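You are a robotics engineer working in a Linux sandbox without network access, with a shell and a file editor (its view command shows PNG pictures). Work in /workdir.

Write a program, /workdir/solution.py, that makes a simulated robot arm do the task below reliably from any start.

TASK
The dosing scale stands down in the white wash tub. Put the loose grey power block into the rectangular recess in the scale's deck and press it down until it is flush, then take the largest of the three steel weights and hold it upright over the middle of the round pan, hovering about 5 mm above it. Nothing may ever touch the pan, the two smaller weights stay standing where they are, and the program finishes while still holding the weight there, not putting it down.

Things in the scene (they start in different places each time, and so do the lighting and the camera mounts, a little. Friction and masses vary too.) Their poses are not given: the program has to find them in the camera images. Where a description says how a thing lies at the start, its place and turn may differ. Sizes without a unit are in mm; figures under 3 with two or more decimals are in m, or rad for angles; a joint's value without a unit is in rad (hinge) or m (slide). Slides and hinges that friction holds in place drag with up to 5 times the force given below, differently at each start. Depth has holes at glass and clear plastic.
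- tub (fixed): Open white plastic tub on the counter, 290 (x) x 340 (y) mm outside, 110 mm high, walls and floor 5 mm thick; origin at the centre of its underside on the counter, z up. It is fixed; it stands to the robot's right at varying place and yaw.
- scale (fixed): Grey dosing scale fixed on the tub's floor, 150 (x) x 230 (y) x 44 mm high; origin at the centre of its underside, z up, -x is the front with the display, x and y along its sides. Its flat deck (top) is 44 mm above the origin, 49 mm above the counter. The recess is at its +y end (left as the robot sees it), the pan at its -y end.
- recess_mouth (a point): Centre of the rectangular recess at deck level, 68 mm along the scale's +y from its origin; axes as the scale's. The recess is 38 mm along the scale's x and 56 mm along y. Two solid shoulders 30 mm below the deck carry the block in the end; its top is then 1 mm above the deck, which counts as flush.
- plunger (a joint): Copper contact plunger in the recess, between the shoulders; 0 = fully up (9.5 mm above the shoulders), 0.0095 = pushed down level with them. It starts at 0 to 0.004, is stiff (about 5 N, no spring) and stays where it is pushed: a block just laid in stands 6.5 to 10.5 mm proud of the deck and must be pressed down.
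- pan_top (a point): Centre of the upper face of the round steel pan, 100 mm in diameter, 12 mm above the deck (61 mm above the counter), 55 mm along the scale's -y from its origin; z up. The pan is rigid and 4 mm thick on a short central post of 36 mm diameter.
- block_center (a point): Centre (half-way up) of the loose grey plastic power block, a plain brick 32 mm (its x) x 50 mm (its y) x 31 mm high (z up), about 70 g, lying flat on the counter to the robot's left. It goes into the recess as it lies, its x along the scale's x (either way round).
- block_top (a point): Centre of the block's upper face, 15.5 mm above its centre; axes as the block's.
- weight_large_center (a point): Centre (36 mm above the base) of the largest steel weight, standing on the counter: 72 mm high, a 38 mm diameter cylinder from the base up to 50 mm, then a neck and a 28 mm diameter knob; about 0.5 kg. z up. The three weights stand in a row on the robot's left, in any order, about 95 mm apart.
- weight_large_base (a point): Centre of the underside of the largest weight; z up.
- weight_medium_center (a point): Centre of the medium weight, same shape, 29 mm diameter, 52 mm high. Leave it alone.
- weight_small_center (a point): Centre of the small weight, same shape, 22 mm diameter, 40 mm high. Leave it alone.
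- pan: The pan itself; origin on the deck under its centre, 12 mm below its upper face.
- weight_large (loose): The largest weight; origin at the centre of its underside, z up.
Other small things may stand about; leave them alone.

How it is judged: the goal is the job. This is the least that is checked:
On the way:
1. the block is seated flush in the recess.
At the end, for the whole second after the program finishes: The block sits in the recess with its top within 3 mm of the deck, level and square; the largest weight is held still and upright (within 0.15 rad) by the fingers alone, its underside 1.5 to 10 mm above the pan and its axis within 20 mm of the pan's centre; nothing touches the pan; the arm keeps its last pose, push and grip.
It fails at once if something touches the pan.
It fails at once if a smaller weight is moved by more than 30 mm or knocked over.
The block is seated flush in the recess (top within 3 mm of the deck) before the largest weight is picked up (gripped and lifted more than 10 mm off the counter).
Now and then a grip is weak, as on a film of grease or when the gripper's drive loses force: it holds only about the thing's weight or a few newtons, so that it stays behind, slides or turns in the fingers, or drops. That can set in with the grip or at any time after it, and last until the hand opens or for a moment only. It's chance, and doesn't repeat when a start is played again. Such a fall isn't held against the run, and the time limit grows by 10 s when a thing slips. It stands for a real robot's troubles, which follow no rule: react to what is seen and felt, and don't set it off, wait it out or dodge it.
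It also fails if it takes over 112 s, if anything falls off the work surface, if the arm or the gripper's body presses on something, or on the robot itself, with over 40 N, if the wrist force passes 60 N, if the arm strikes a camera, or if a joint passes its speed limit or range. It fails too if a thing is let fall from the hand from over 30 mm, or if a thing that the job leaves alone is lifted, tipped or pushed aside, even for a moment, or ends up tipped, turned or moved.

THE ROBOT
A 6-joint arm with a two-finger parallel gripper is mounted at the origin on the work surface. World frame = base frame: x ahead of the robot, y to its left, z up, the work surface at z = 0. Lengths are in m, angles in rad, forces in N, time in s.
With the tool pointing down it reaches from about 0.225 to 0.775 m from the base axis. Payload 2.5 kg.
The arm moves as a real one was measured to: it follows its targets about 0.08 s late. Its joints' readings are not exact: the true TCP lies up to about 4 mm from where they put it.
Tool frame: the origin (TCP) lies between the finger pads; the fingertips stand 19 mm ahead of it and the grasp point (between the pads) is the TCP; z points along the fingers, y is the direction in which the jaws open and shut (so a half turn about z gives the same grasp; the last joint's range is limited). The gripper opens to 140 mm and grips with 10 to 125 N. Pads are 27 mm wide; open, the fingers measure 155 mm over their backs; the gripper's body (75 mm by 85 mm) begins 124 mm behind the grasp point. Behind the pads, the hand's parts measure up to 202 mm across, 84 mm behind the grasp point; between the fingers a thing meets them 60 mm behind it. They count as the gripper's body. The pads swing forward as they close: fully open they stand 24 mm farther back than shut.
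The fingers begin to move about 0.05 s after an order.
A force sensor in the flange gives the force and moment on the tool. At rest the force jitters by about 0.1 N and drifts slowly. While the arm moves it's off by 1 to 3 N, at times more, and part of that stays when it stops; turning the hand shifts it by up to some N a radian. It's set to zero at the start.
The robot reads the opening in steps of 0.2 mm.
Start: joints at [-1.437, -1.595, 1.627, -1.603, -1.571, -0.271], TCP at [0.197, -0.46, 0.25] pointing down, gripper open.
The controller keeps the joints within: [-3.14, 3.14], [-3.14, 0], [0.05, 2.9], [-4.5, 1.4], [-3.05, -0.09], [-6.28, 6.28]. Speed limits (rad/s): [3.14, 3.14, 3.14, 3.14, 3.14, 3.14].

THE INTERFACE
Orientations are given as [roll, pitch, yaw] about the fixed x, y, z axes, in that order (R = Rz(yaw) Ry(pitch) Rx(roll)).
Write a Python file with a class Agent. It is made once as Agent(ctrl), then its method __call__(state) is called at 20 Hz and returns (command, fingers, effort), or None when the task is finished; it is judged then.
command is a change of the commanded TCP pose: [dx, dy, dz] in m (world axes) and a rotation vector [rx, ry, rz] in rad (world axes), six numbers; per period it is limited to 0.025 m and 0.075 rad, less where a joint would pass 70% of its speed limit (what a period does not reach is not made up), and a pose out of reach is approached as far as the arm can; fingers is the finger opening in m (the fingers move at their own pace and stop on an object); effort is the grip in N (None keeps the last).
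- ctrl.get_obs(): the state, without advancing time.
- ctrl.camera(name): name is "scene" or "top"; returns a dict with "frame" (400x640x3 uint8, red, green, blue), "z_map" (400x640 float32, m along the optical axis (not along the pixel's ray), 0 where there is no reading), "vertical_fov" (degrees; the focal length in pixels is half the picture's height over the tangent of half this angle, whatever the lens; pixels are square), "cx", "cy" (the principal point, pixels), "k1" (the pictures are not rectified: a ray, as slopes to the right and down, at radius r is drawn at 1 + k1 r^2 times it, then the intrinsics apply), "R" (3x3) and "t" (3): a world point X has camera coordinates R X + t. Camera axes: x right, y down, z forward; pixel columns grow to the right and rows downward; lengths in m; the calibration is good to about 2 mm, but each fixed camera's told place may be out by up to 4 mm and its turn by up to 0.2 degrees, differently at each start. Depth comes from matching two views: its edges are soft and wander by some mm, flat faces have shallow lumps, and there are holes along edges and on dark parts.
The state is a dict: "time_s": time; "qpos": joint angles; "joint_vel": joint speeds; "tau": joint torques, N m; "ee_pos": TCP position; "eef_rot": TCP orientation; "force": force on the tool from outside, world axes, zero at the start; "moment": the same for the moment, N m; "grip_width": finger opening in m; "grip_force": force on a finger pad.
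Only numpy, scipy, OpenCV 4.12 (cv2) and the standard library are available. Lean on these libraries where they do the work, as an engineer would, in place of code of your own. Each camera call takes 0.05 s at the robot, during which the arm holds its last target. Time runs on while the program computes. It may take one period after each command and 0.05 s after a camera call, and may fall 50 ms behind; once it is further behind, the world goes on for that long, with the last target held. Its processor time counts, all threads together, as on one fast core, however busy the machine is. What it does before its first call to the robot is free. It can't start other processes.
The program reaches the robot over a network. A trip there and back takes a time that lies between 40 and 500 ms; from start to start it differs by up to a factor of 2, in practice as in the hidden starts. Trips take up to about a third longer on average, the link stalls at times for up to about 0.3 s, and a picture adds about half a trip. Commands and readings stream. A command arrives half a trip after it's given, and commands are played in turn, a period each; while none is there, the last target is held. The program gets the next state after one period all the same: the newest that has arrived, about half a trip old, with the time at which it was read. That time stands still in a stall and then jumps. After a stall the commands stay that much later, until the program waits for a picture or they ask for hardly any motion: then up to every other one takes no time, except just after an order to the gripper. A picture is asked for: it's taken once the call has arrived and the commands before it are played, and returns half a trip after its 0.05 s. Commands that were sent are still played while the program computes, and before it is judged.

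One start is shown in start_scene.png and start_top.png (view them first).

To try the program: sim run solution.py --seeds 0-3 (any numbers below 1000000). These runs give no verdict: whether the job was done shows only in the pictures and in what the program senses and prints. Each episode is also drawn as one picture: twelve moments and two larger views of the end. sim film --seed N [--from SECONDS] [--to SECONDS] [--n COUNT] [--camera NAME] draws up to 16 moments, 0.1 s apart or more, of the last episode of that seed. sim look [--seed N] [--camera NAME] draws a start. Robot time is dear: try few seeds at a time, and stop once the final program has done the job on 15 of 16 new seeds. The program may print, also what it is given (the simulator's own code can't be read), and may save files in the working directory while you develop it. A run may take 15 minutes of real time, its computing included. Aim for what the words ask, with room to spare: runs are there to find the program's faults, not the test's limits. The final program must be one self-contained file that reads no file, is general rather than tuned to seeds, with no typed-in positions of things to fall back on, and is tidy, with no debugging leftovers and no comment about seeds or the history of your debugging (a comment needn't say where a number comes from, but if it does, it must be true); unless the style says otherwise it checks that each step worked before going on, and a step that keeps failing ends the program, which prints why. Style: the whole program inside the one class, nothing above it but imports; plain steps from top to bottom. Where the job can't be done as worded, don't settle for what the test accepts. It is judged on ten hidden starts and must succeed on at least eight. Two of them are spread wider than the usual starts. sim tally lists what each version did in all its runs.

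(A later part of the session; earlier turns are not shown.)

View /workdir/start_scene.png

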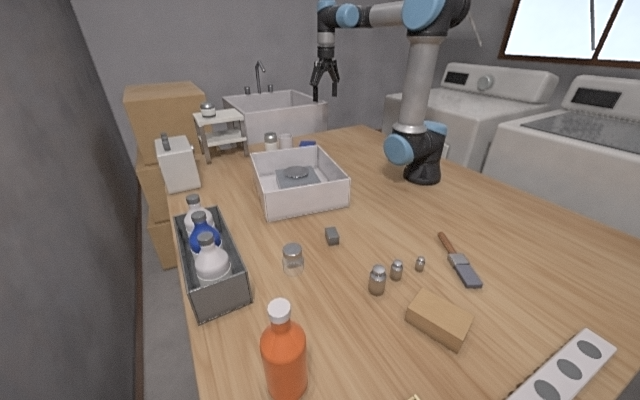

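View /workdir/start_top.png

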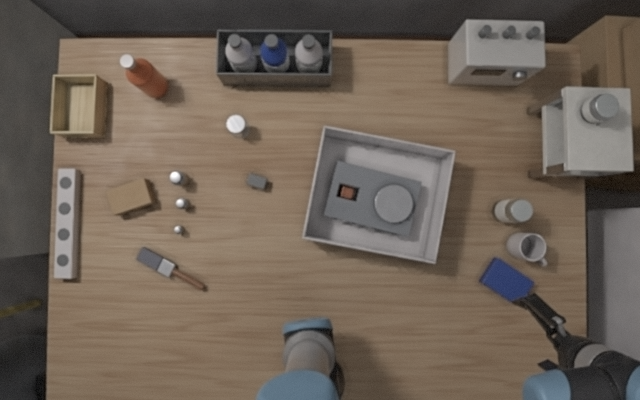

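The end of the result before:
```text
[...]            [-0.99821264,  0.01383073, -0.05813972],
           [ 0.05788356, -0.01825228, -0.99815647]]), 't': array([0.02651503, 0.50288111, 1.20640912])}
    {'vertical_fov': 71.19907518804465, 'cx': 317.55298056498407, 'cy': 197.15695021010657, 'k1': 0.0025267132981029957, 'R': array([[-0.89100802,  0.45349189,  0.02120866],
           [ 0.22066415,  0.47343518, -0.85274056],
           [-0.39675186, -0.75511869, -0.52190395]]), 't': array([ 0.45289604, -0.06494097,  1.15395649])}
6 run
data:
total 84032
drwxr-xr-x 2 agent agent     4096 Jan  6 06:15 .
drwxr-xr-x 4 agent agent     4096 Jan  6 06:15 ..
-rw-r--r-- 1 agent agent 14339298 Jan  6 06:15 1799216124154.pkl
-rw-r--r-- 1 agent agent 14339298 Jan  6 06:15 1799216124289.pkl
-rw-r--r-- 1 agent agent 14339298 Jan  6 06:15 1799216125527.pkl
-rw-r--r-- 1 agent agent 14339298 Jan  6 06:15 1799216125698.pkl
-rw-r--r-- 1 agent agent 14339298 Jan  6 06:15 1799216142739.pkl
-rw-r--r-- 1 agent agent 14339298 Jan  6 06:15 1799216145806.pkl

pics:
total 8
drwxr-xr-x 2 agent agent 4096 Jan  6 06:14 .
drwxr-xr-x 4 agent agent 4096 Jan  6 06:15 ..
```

```bash
cd /workdir; cat > view.py <<'E'
import pickle,glob,numpy as np,cv2
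def cloud(c):
    h,w=c['z_map'].shape; f=h/2/np.tan(np.radians(c['vertical_fov'])/2)
    u,v=np.meshgrid(np.arange(w),np.arange(h))
    d=np.stack([(u-c['cx'])/f,(v-c['cy'])/f],-1); p=d.copy()
    for _ in range(6): p=d/(1+c['k1']*(p**2).sum(-1,keepdims=True))
    X=np.concatenate([p,np.ones((h,w,1))],-1)*c['z_map'][...,None]
    return (X-c['t'])@c['R']
D=[pickle.load(open(f,'rb')) for f in sorted(glob.glob('data/*.pkl'))]
if __name__=='__main__':
    rows=[]
    for d in D:
        c=d['top'][0]; P=cloud(c)
        z=cv2.applyColorMap(np.clip((P[...,2]+.01)/.13*255,0,255).astype(np.uint8),cv2.COLORMAP_TURBO); z[c['z_map']==0]=0
        rows.append(np.hstack([c['frame'][...,::-1],z,d['scene'][0]['frame'][...,::-1]]))
    cv2.imwrite('a.png',np.vstack(rows[:3]));cv2.imwrite('b.png',np.vstack(rows[3:6]))
E
python3 view.py
```

View /workdir/a.png

View /workdir/b.png

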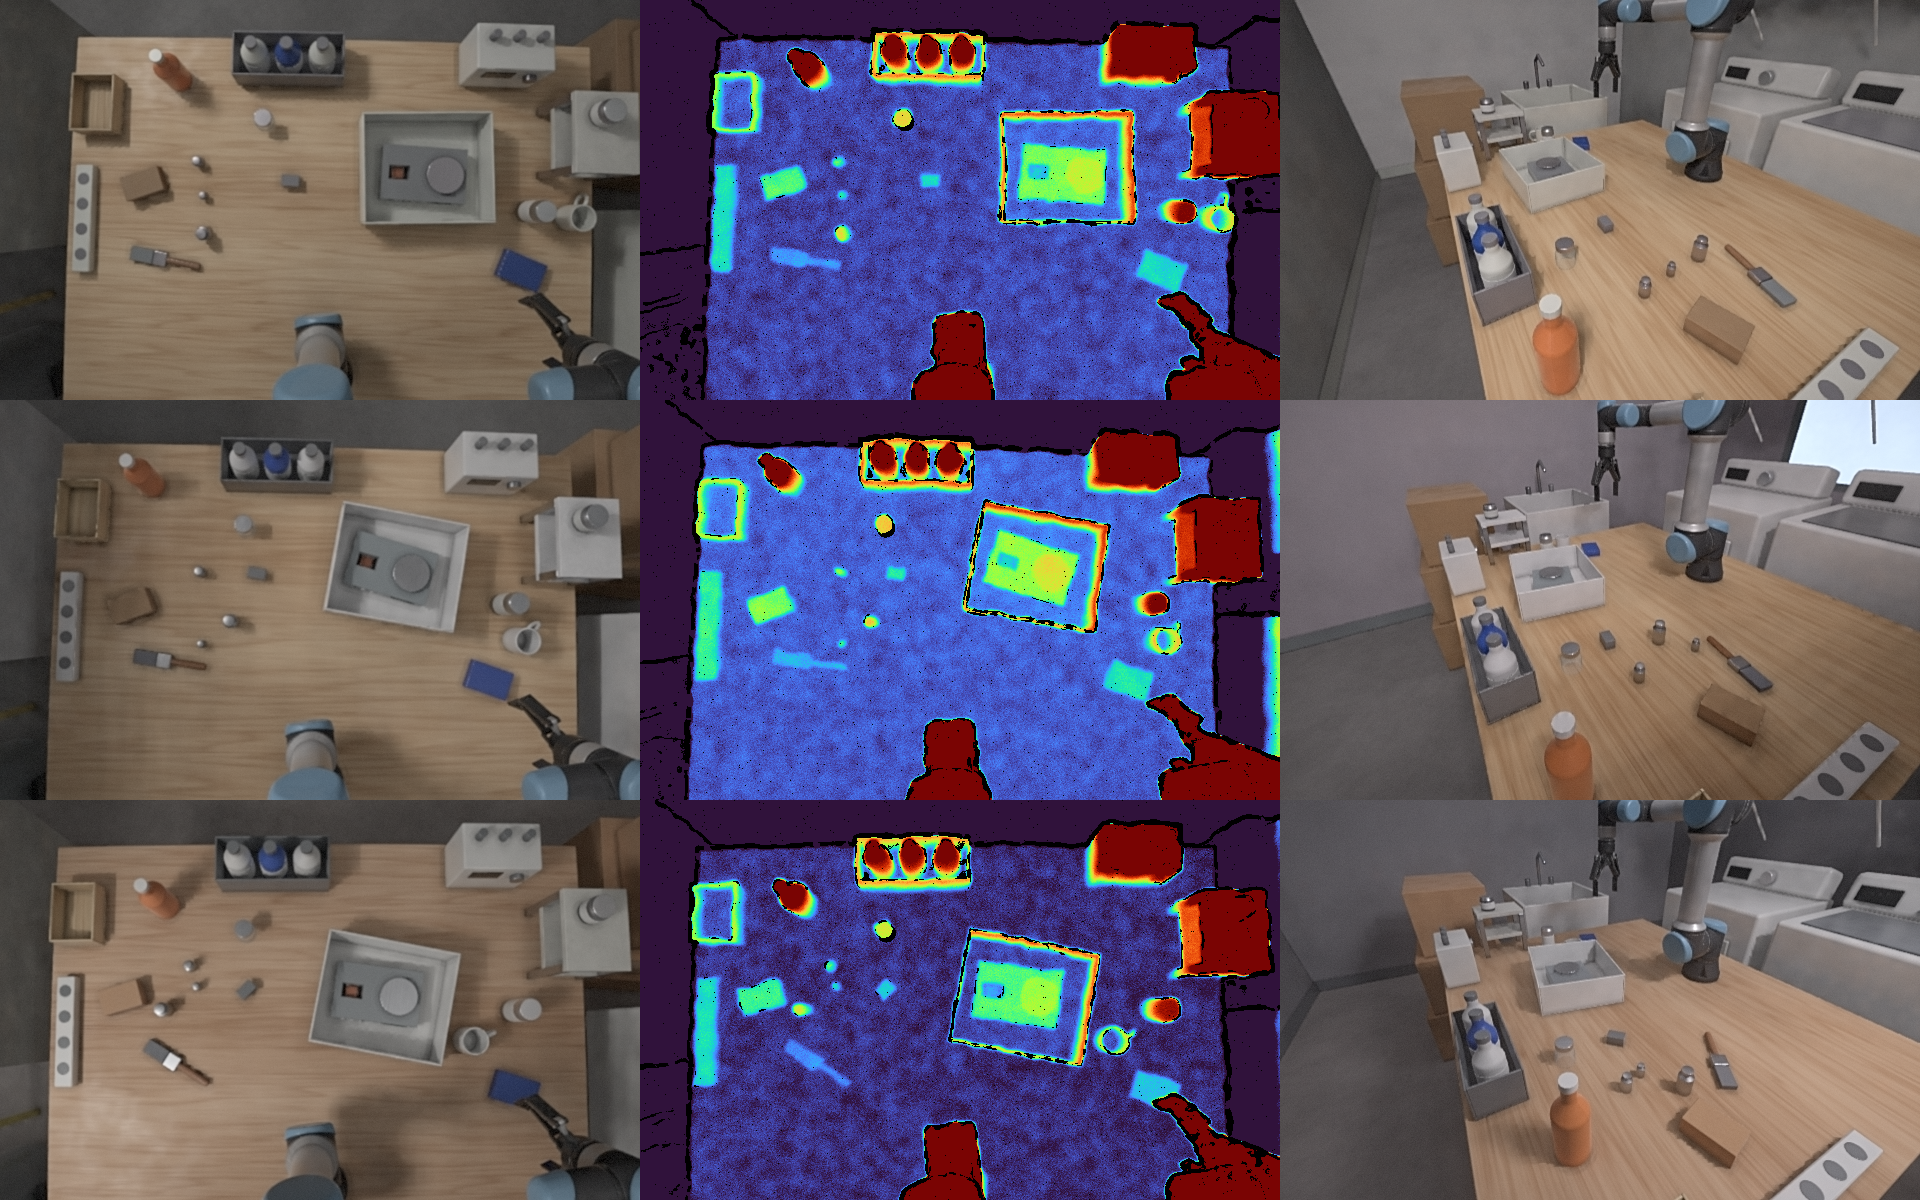

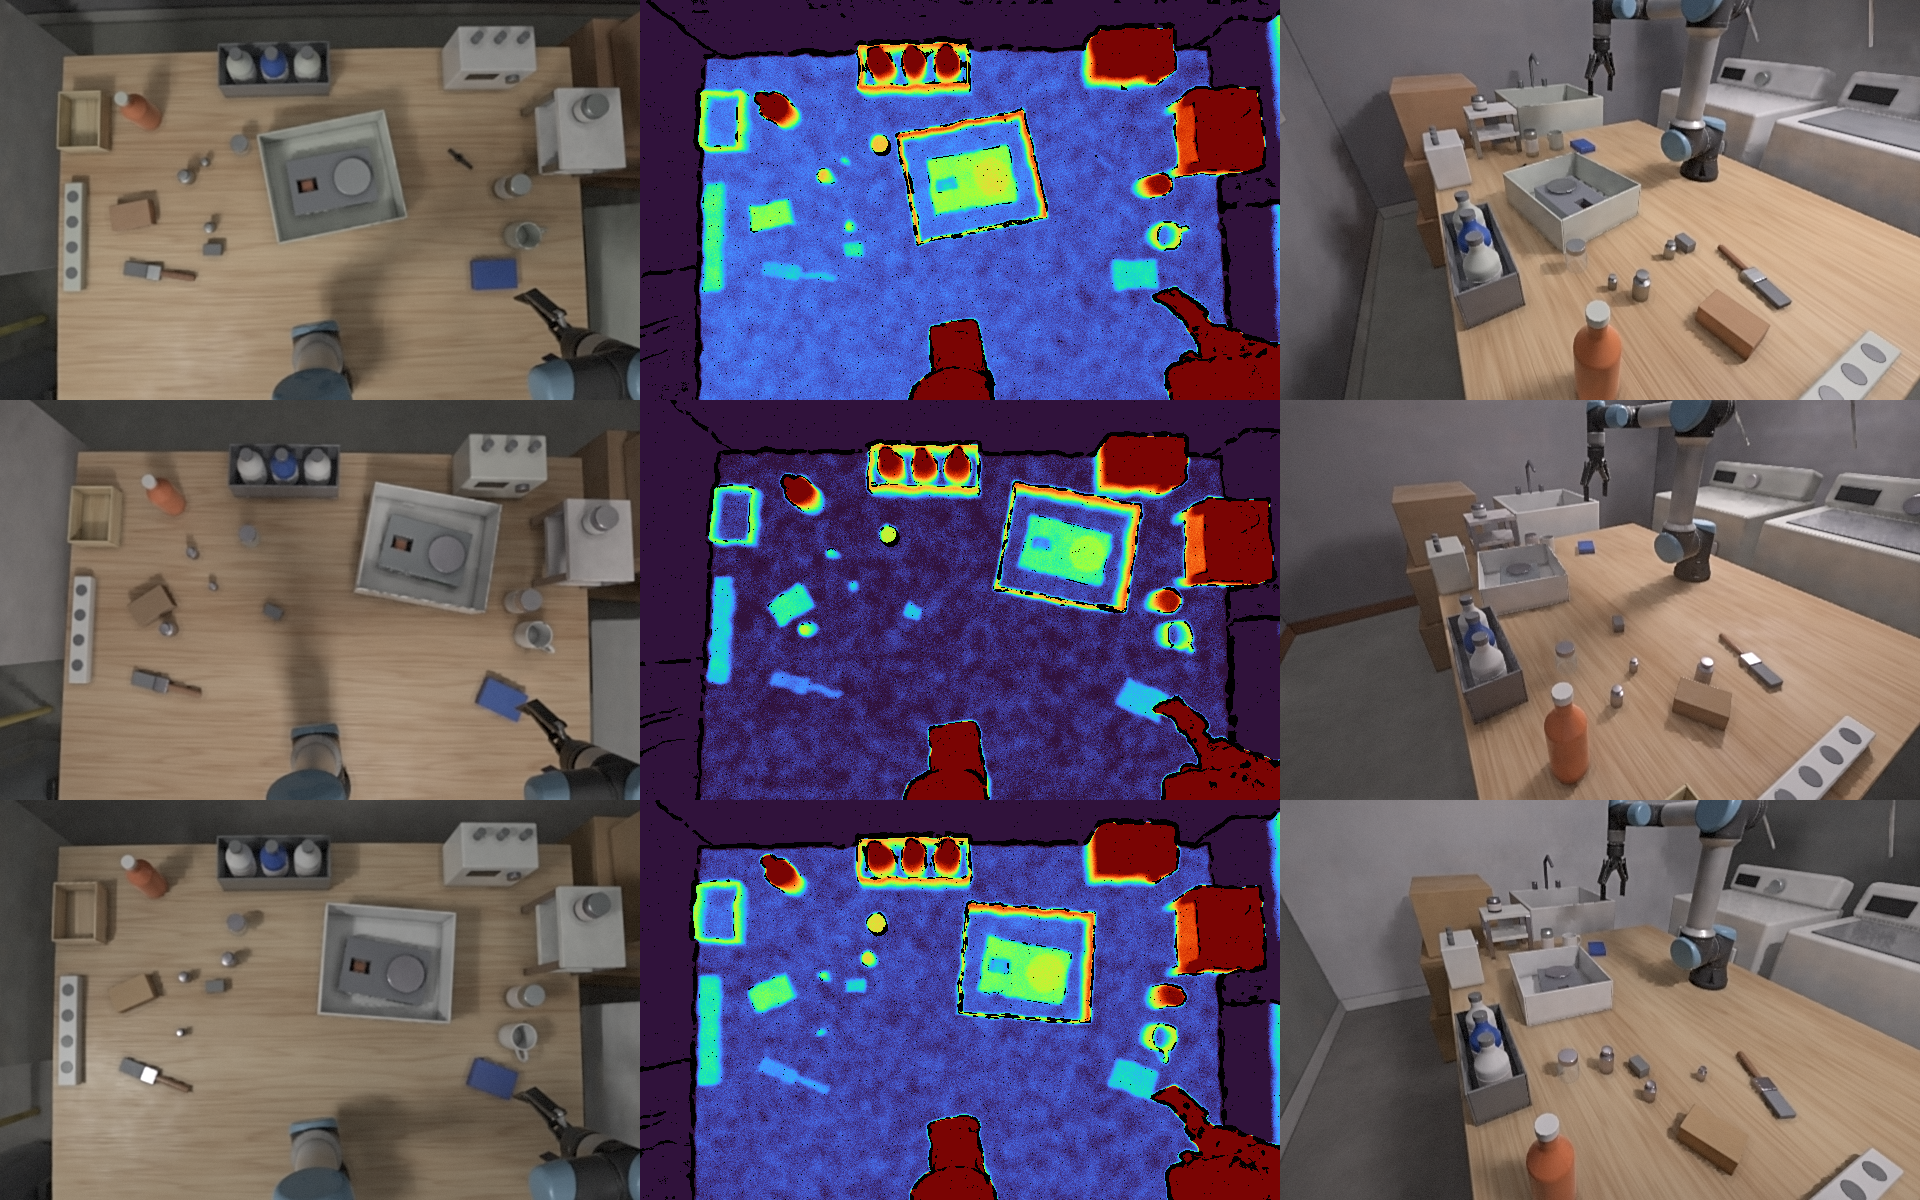

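```bash
cd /workdir; cat > v2.py <<'E'
from view import *
rows=[]
for i,d in enumerate(D):
    for n in('top','scene'):
        Z=np.array([c['z_map'] for c in d[n]]); ok=(Z>0).all(0)
        Ps=np.array([cloud(c) for c in d[n]]); P=Ps.mean(0)
        m=ok&(abs(P[...,2])<.015)&(P[...,0]>.2)&(P[...,0]<.75)&(abs(P[...,1])<.5)
        A=np.c_[P[m][:,:2]-[.5,0],np.ones(m.sum())]; k=np.linalg.lstsq(A,P[m][:,2],rcond=None)[0]
        F=np.array([c['frame'] for c in d[n]]).astype(float)
        print(i,n,'temporal',Ps[...,2].std(0,ddof=1)[m].mean().round(4),'resid',(P[m][:,2]-A@k).std().round(4),'plane',k.round(4),'rgbnoise',F.std(0,ddof=1).mean().round(2), 'campos',(-d[n][0]['t']@d[n][0]['R']).round(3))
for i in (0,2,3):
    d=D[i]
    c=dict(d['top'][0]); Z=np.array([c['z_map'] for c in d['top']]); c['z_map']=Z.sum(0)/np.maximum((Z>0).sum(0),1)
    F=np.mean([c['frame'] for c in d['top']],0).astype(np.uint8)[...,::-1]
    P=cloud(c);z=cv2.applyColorMap(np.clip((P[...,2]+.01)/.1*255,0,255).astype(np.uint8),cv2.COLORMAP_TURBO); z[c['z_map']==0]=0
    rows=[cv2.resize(x[100:270,110:500],None,fx=4,fy=4,interpolation=cv2.INTER_CUBIC) for x in (cv2.convertScaleAbs(F,alpha=1.4),z)]
    cv2.imwrite(f'z{i}.png',np.vstack(rows))
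E
python3 v2.py
```

View /workdir/z2.png

View /workdir/z3.png

```text
0 top temporal 0.0025 resid 0.0029 plane [ 0.0039 -0.0046  0.0009] rgbnoise 1.58 campos [0.447 0.03  1.246]
0 scene temporal 0.0012 resid 0.0027 plane [ 0.0006 -0.0011 -0.0015] rgbnoise 1.71 campos [0.889 0.699 0.539]
1 top temporal 0.0025 resid 0.0026 plane [ 0.0058 -0.0018  0.005 ] rgbnoise 1.56 campos [0.433 0.047 1.245]
1 scene temporal 0.0012 resid 0.003 plane [ 0.0002  0.0034 -0.0036] rgbnoise 1.73 campos [0.89  0.715 0.538]
2 top temporal 0.0025 resid 0.0039 plane [ 0.001  -0.     -0.0036] rgbnoise 1.53 campos [0.439 0.019 1.219]
2 scene temporal 0.0012 resid 0.0022 plane [-0.0035  0.0021  0.0015] rgbnoise 1.83 campos [0.87  0.71  0.551]
3 top temporal 0.0025 resid 0.0027 plane [0.002  0.004  0.0045] rgbnoise 1.56 campos [0.424 0.029 1.242]
3 scene temporal 0.0011 resid 0.0037 plane [-0.0002  0.0015 -0.0038] rgbnoise 1.72 campos [0.872 0.688 0.514]
4 top temporal 0.0026 resid 0.0037 plane [ 0.0027 -0.0022 -0.0057] rgbnoise 1.5 campos [0.424 0.016 1.246]
4 scene temporal 0.0012 resid 0.002 plane [-0.0008  0.0014  0.0022] rgbnoise 1.81 campos [0.887 0.725 0.537]
5 top temporal 0.0025 resid 0.003 plane [ 0.0035 -0.001   0.0002] rgbnoise 1.57 campos [0.433 0.042 1.233]
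5 scene temporal 0.0011 resid 0.0024 plane [-0.0004 -0.0018  0.0005] rgbnoise 1.79 campos [0.876 0.697 0.537]
```

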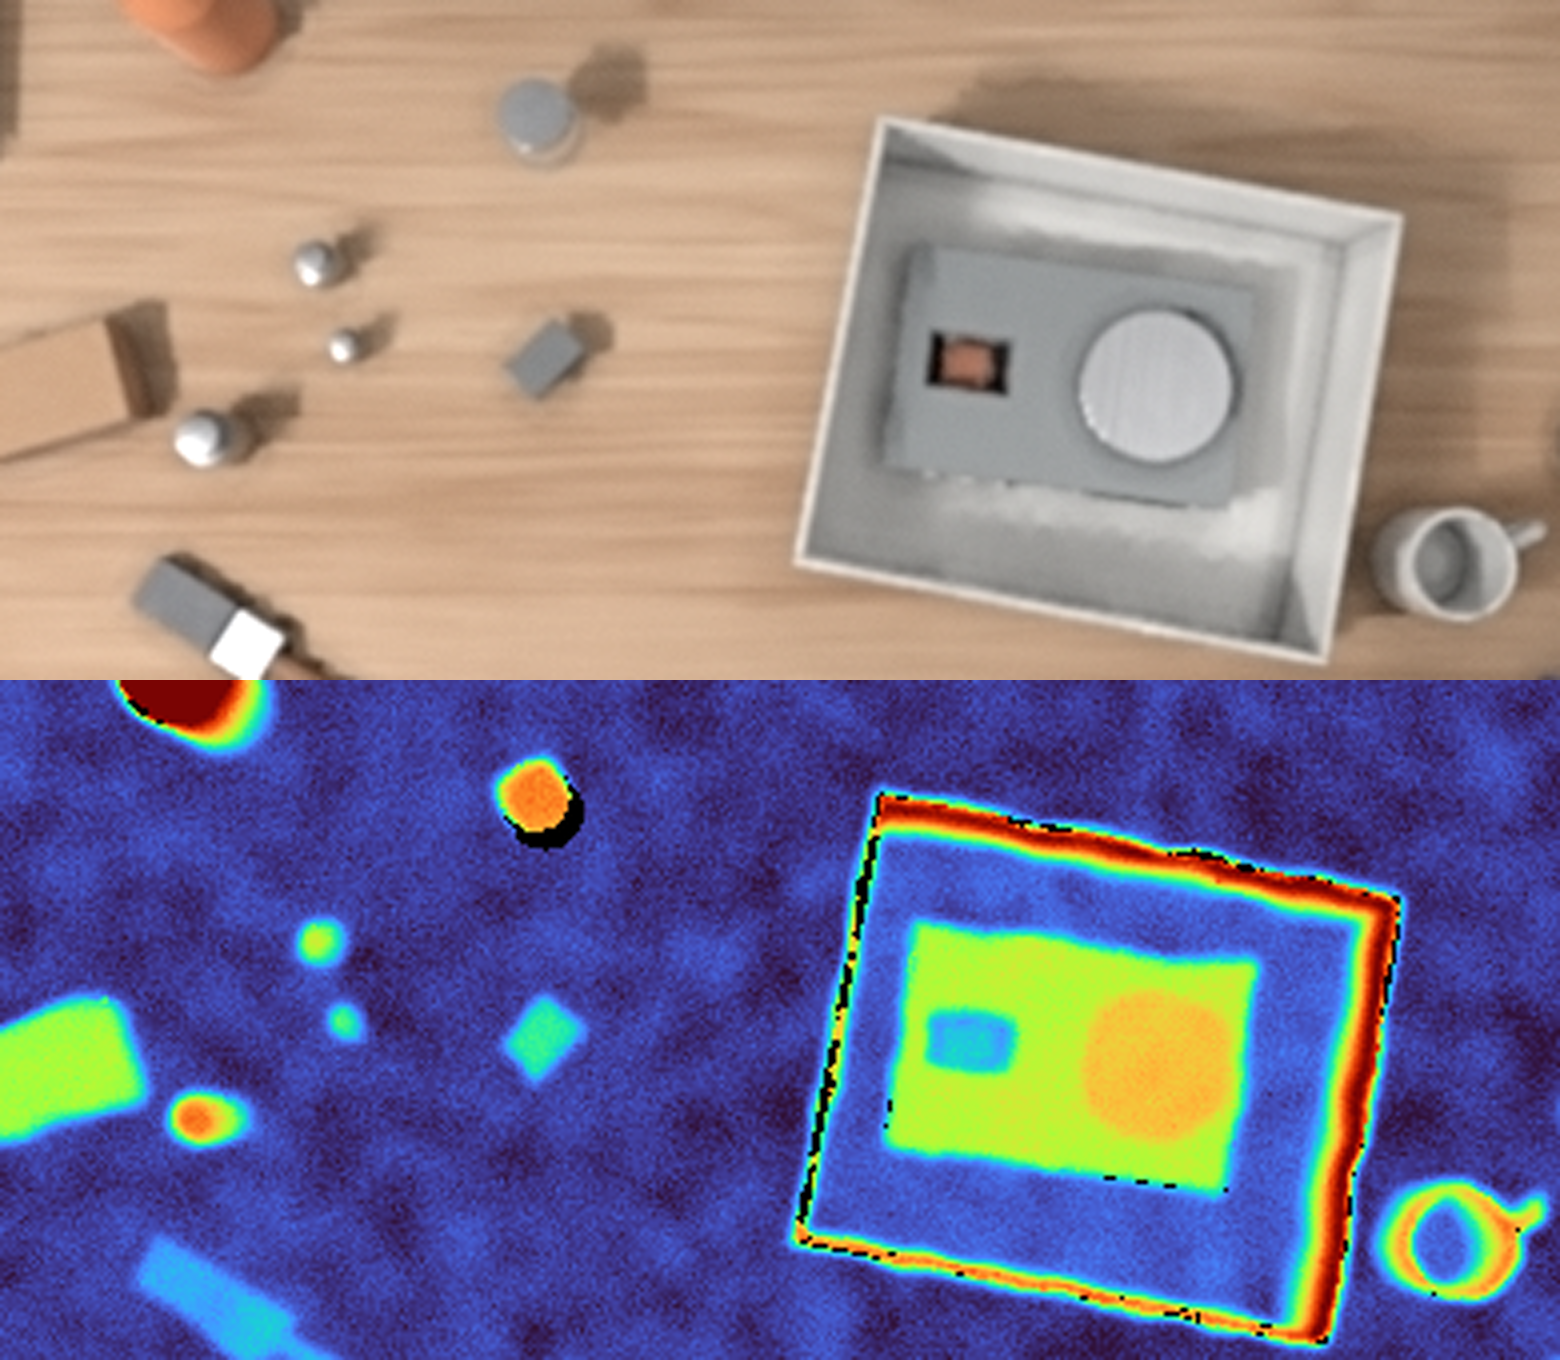

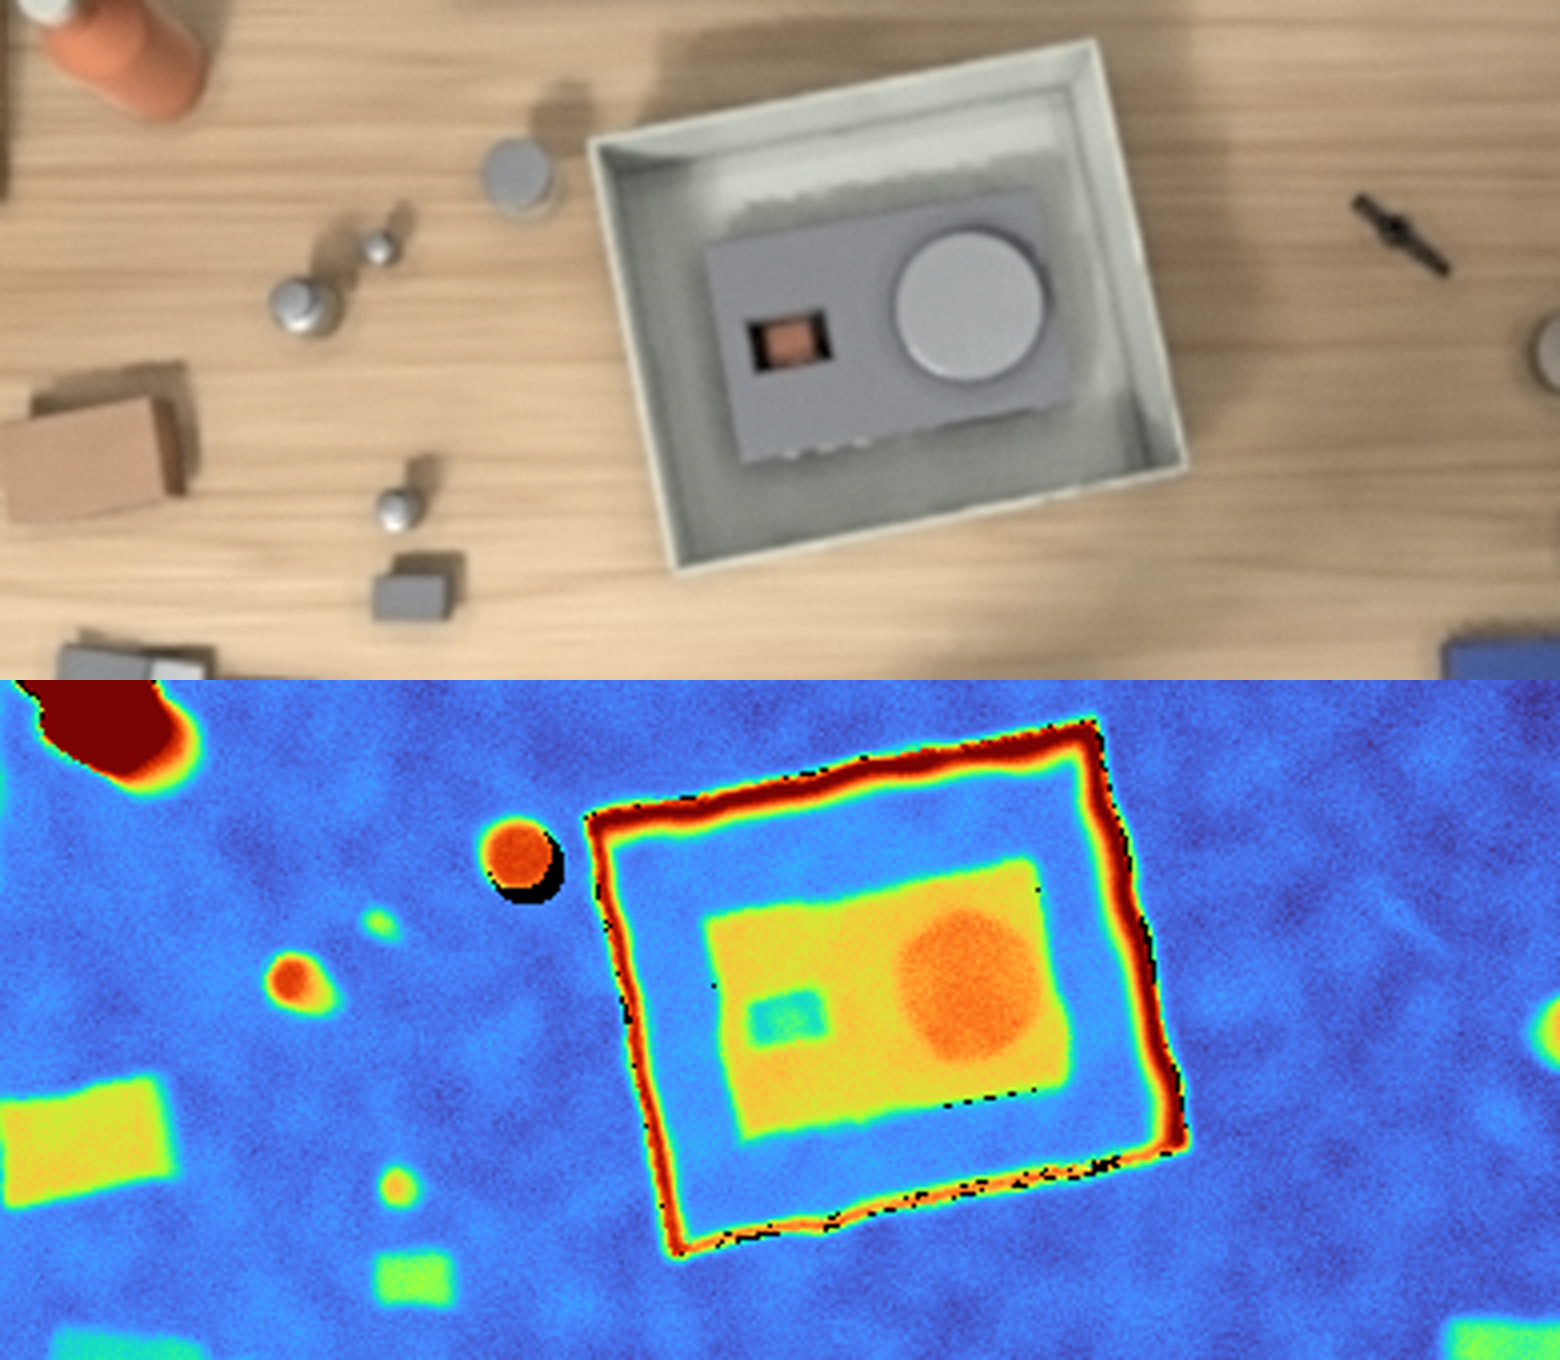

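```bash
cd /workdir; cat > perc.py <<'E'
import cv2
import numpy as np
from scipy import ndimage, optimize

class P:
    DECK=0.049; PAN=0.061
    def merge(self, shots):
        view = dict(shots[0])
        depth = np.array([s["z_map"] for s in shots])
        count = (depth > 0).sum(0)
        depth = depth.sum(0) / np.maximum(count, 1)
        view["rgb"] = np.mean([s["frame"] for s in shots], axis=0, dtype=np.float32)
        rows, cols = depth.shape
        focal = rows / 2 / np.tan(np.radians(view["vertical_fov"]) / 2)
        view["K"] = np.array([[focal, 0, view["cx"]], [0, focal, view["cy"]], [0, 0, 1]])
        view["lens"] = np.array([view["k1"], 0, 0, 0])
        pixels = np.mgrid[:cols, :rows].T.reshape(-1, 1, 2).astype(np.float32)
        slopes = cv2.undistortPoints(pixels, view["K"], view["lens"]).reshape(rows, cols, 2)
        rays = np.dstack([slopes, np.ones_like(depth)]) @ view["R"]
        eye = -view["t"] @ view["R"]
        points = eye + rays * depth[..., None]
        reach = np.hypot(points[..., 0], points[..., 1])
        near = (count > 0) & (reach > 0.2) & (reach < 0.8) & (points[..., 0] > 0.1)
        sample = points[near & (abs(points[..., 2]) < 0.02)][::10]
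        terms = np.c_[sample[:, :2], np.ones(len(sample))]
        keep = np.ones(len(sample), bool)
        for _ in range(3):
            plane = np.linalg.lstsq(terms[keep], sample[keep, 2], rcond=None)[0]
            keep = abs(terms @ plane - sample[:, 2]) < 0.005
        height = points[..., 2] - points[..., :2] @ plane[:2] - plane[2]
        points = eye + rays * ((height - eye[2]) / rays[..., 2])[..., None]
        view.update(points=points, valid=count > 0, near=near, eye=eye, plane=plane,
                    height=np.where(count > 0, height, 0).astype(np.float32))
        return view

    def project(self, view, points):
        local = points @ view["R"].T + view["t"]
        s = local[:, :2] / local[:, 2:]
        return s * (1 + view["k1"] * (s ** 2).sum(1, keepdims=True)) * view["K"][0, 0] + view["K"][:2, 2]

    def fit_outline(self, view, image, shape, start, steps):
        """shape(pose) -> world points, whose convex hull is outline; image darker inside"""
        def cost(change):
            hull = cv2.convexHull(self.project(view, shape(start + change * steps)).astype(np.float32))[:, 0].astype(float)
            side = np.roll(hull, -1, 0) - hull
            normal = np.c_[side[:, 1], -side[:, 0]]
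            length = np.linalg.norm(side, axis=1)
            unit = normal / length[:, None]
            spots = hull + np.linspace(0.1, 0.9, 9)[:, None, None] * side
            out, inn = (ndimage.map_coordinates(image, (spots + s * unit).T[::-1], order=1) for s in (0.8, -0.8))
            return -np.average((out - inn).mean(1), weights=length)
        n = len(start)
        grid = [np.r_[dx, dy, np.zeros(n - 2)] for dx in range(-3, 4) for dy in range(-3, 4)]
        best = min(grid, key=cost)
        fit = optimize.minimize(cost, best, method="Nelder-Mead", options=dict(initial_simplex=best + np.vstack([np.zeros(n), np.eye(n)]), xatol=0.02, fatol=0.01))
        return start + fit.x * steps, -fit.fun

    def turn(self, yaw):
        return np.array([[np.cos(yaw), -np.sin(yaw)], [np.sin(yaw), np.cos(yaw)]])
    def box(self, pose, size, levels):
        c = np.array([[1, 1], [1, -1], [-1, -1], [-1, 1]]) * size / 2 @ self.turn(pose[2]).T + pose[:2]
        return np.vstack([np.c_[c, np.full(4, z)] for z in levels])
    def rings(self, xy, rings):
        a = np.linspace(0, 2 * np.pi, 24, endpoint=False)
        return np.vstack([np.c_[xy[0] + r * np.cos(a), xy[1] + r * np.sin(a), np.full(24, z)] for r, z in rings])
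    def blobs(self, view, mask, least):
        mask = cv2.morphologyEx(mask.astype(np.uint8), cv2.MORPH_OPEN, np.ones((3, 3), np.uint8))
        labels, n = ndimage.label(mask)
        for i,win in enumerate(ndimage.find_objects(labels)):
            m = labels[win] == i+1
            if m.sum() < least: continue
            pts = view["points"][win][m]
            (x, y), (w, l), ang = cv2.minAreaRect(pts[:, :2].astype(np.float32))
            yaw = np.radians(ang) + (np.pi / 2 if w > l else 0)
            yield np.array([x, y, (yaw + np.pi / 2) % np.pi - np.pi / 2]), np.array(sorted((w, l))), pts, view['rgb'][win][m]

    def find_scale(self, view):
        h = cv2.medianBlur(view["height"], 5)
        c = list(self.blobs(view, view["near"] & (h > 0.036) & (h < 0.07), 1500))
        pose, size, pts, _ = min(c, key=lambda b: abs(b[1] - (0.15, 0.23)).sum())
        print(' scale', pose.round(4), size.round(3))
        along = self.turn(pose[2])[:, 1]
        grey = cv2.GaussianBlur(view["rgb"].mean(2), (0, 0), 0.6)
        rec, s1 = self.fit_outline(view, view["rgb"][...,2].copy(), lambda p: self.box(p, np.array([.038, .056]), [self.DECK]), np.r_[pose[:2] + 0.068 * along, pose[2]], np.array([.002, .002, .03]))
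        pan, s2 = self.fit_outline(view, -grey, lambda p: self.rings(p, [(.05, self.PAN)]), pose[:2] - 0.055 * along, np.array([.002, .002]))
        d = rec[:2] - pan
        print(' recess', rec.round(4), round(s1,1), 'pan', pan.round(4), round(s2,1), 'dist', np.linalg.norm(d).round(4), 'yaw', np.arctan2(-d[0], d[1]).round(4), 'shift', (rec[:2]-pose[:2]-.068*along).round(4))
        return rec, pan
    def find_block(self, view):
        h = cv2.medianBlur(view["height"], 3)
        warm = view["rgb"][..., 0] - view["rgb"][..., 2]
        c = list(self.blobs(view, view["near"] & (h > 0.018), 60))
        sc = lambda b: abs(b[1] - (0.032, 0.05)).sum() + 2*abs(np.percentile(b[2][:, 2],75) - 0.031)
        c.sort(key=sc)
        pose, size, pts, rgb = c[0]
        b, s = self.fit_outline(view, warm, lambda p: self.box(p, np.array([.032, .05]), [0, .031]), pose, np.array([.002, .002, .05]))
        print(' block', pose.round(4), size.round(3), [round(sc(x),3) for x in c[:3]], b.round(4), round(s,1), np.median(rgb,0))
        return b
    def find_weight(self, view):
        h = cv2.GaussianBlur(view["height"], (0, 0), 1.0)
        warm = view["rgb"][..., 0] - view["rgb"][..., 2]
        peaks = view["near"] & (h == ndimage.maximum_filter(h, 11)) & (h > 0.055) & (h < 0.09)
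        c=[]
        for r, k in np.argwhere(peaks):
            win = np.s_[max(r - 14,0):r + 15, max(k - 14,0):k + 15]
            pts = view["points"][win][view["valid"][win]]
            top = pts[(pts[:, 2] > h[r, k] - 0.012) & (np.linalg.norm(pts[:, :2] - view["points"][r, k, :2], axis=1) < .025)]
            xy = top[:, :2].mean(0)
            rad = np.linalg.norm(pts[:, :2] - xy, axis=1)
            model = np.interp(rad, [0.009, 0.016, 0.024], [0.070, 0.048, 0.0])
            c.append((np.abs(pts[:, 2] - model)[rad < .032].mean(), xy, h[r, k]))
        c.sort(key=lambda x: x[0])
        w, s = self.fit_outline(view, warm, lambda p: self.rings(p, [(.019, 0), (.019, .05), (.014, .07)]), c[0][1], np.array([.002, .002]))
        print(' weight', [(round(x[0],4), x[1].round(4), round(x[2],3)) for x in c[:3]], w.round(4), round(s,1))
        return w
if __name__=='__main__':
    from view import D
    import time
    p=P(); tiles=[]
    for d in D:
        t=time.time()
        v=p.merge(d['top'][:2]); print(v['plane'].round(4), time.time()-t)
        rec,pan=p.find_scale(v); b=p.find_block(v); w=p.find_weight(v); print(time.time()-t)
        row=[]
        for pts in (p.box(rec,np.array([.038,.056]),[.049]),p.rings(pan,[(.05,.061)]),p.box(b,np.array([.032,.05]),[0,.031]),p.rings(w,[(.019, 0), (.019, .05), (.014, .07)])):
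            uv=p.project(v,pts); c=uv.mean(0).astype(int); o=c-22
            im=cv2.resize(np.clip(v['rgb'][o[1]:o[1]+44,o[0]:o[0]+44,::-1]*1.3,0,255).astype(np.uint8),None,fx=6,fy=6,interpolation=cv2.INTER_CUBIC)
            cv2.polylines(im,[cv2.convexHull((((uv-o+.5)*6-.5)*16).astype(np.int32))],True,(0,255,0),1,cv2.LINE_AA,4); row.append(im)
        tiles.append(np.vstack(row))
    cv2.imwrite('a.png',np.hstack(tiles))
E
python3 perc.py
```

View /workdir/a.png

```text
[ 0.0011 -0.0029 -0.0003] 0.15864086151123047
 scale [ 0.564  -0.2565 -0.0508] [0.15  0.236]
 recess [ 0.5664 -0.1888 -0.0279] 37.0 pan [ 0.5606 -0.3112] 20.3 dist 0.1225 yaw -0.0472 shift [-0.001  -0.0002]
 block [0.5382 0.1097 0.0189] [0.031 0.048] [np.float64(0.004), np.float64(0.037), np.float64(0.039)] [ 0.5391  0.1077 -0.027 ] 10.5 [101.5   99.    98.25]
 weight [(np.float64(0.0111), array([0.3876, 0.3419]), np.float32(0.07)), (np.float64(0.0188), array([ 0.4388, -0.0907]), np.float32(0.069)), (np.float64(0.019), array([ 0.4308, -0.1275]), np.float32(0.06))] [0.3879 0.3441] 8.1
0.36990785598754883
[ 0.0041 -0.0008  0.0026] 0.09528923034667969
 scale [ 0.5997 -0.1976 -0.2916] [0.152 0.236]
 recess [ 0.6174 -0.1295 -0.2662] 39.2 pan [ 0.5837 -0.248 ] 13.6 dist 0.1232 yaw -0.277 shift [-0.0019  0.003 ]
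 block [ 0.5816  0.1774 -0.1576] [0.032 0.049] [np.float64(0.002), np.float64(0.049), np.float64(0.075)] [ 0.5809  0.1749 -0.1785] 11.0 [97.5  95.5  93.25]
 weight [(np.float64(0.0092), array([0.4453, 0.2392]), np.float32(0.07)), (np.float64(0.0182), array([ 0.6378, -0.0379]), np.float32(0.062)), (np.float64(0.0185), array([ 0.4854, -0.0215]), np.float32(0.067))] [0.4473 0.243 ] 10.0
0.2682912349700928
[ 0.0008  0.0009 -0.005 ] 0.06379389762878418
 scale [ 0.5228 -0.1578 -0.1477] [0.157 0.23 ]
 recess [ 0.5301 -0.0878 -0.131 ] 43.5 pan [ 0.5127 -0.2093] 29.6 dist 0.1227 yaw -0.1419 shift [-0.0028  0.0027]
 block [0.5377 0.2001 0.7986] [0.036 0.044] [np.float64(0.01), np.float64(0.034), np.float64(0.044)] [0.5358 0.1985 0.7716] 10.8 [99.  98.  96.5]
 weight [(np.float64(0.0102), array([0.4815, 0.4195]), np.float32(0.071)), (np.float64(0.018), array([0.6937, 0.1958]), np.float32(0.069)), (np.float64(0.0182), array([ 0.3554, -0.2015]), np.float32(0.059))] [0.483  0.4213] 9.2
0.24089860916137695
[0.0006 0.0038 0.0038] 0.0637044906616211
 scale [ 0.5596 -0.0232  0.1444] [0.155 0.233]
 recess [0.544  0.0438 0.1611] 40.3 pan [ 0.5638 -0.0773] 25.9 dist 0.1227 yaw 0.1623 shift [-0.0058 -0.0004]
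 block [ 0.3731  0.3069 -0.0158] [0.036 0.052] [np.float64(0.008), np.float64(0.044), np.float64(0.056)] [ 0.3742  0.3087 -0.0116] 10.7 [103.  103.  100.5]
 weight [(np.float64(0.0094), array([0.5767, 0.3781]), np.float32(0.069)), (np.float64(0.0163), array([0.4011, 0.1199]), np.float32(0.069)), (np.float64(0.0179), array([0.655 , 0.2195]), np.float32(0.071))] [0.5764 0.379 ] 9.5
0.23651838302612305
[ 0.0001 -0.0011 -0.0067] 0.05581188201904297
 scale [ 0.6512 -0.2755 -0.2448] [0.151 0.232]
 recess [ 0.668  -0.2067 -0.2473] 42.6 pan [ 0.6368 -0.3255] 16.7 dist 0.1228 yaw -0.2573 shift [0.0003 0.0028]
 block [ 0.4769  0.149  -0.365 ] [0.036 0.046] [np.float64(0.009), np.float64(0.03), np.float64(0.046)] [ 0.4766  0.1469 -0.4313] 10.0 [80.5 78.5 78. ]
 weight [(np.float64(0.0086), array([0.4236, 0.4334]), np.float32(0.071)), (np.float64(0.0182), array([0.6834, 0.2125]), np.float32(0.071)), (np.float64(0.0189), array([ 0.5462, -0.0874]), np.float32(0.077))] [0.4249 0.4351] 8.9
0.24136590957641602
[ 0.0017 -0.0001 -0.0012] 0.06787467002868652
 scale [ 0.5703 -0.1772 -0.2071] [0.153 0.237]
 recess [ 0.5849 -0.1084 -0.1785] 33.3 pan [ 0.5595 -0.2284] 19.5 dist 0.1227 yaw -0.2083 shift [0.0006 0.0023]
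 block [ 0.5391  0.2853 -0.0122] [0.028 0.049] [np.float64(0.007), np.float64(0.038), np.float64(0.049)] [0.5377 0.2888 0.0758] 9.8 [100.5  100.    98.25]
 weight [(np.float64(0.0081), array([0.6075, 0.2456]), np.float32(0.071)), (np.float64(0.0175), array([0.5212, 0.0008]), np.float32(0.059)), (np.float64(0.0184), array([ 0.4446, -0.1582]), np.float32(0.06))] [0.6091 0.2493] 8.5
0.27481532096862793
```

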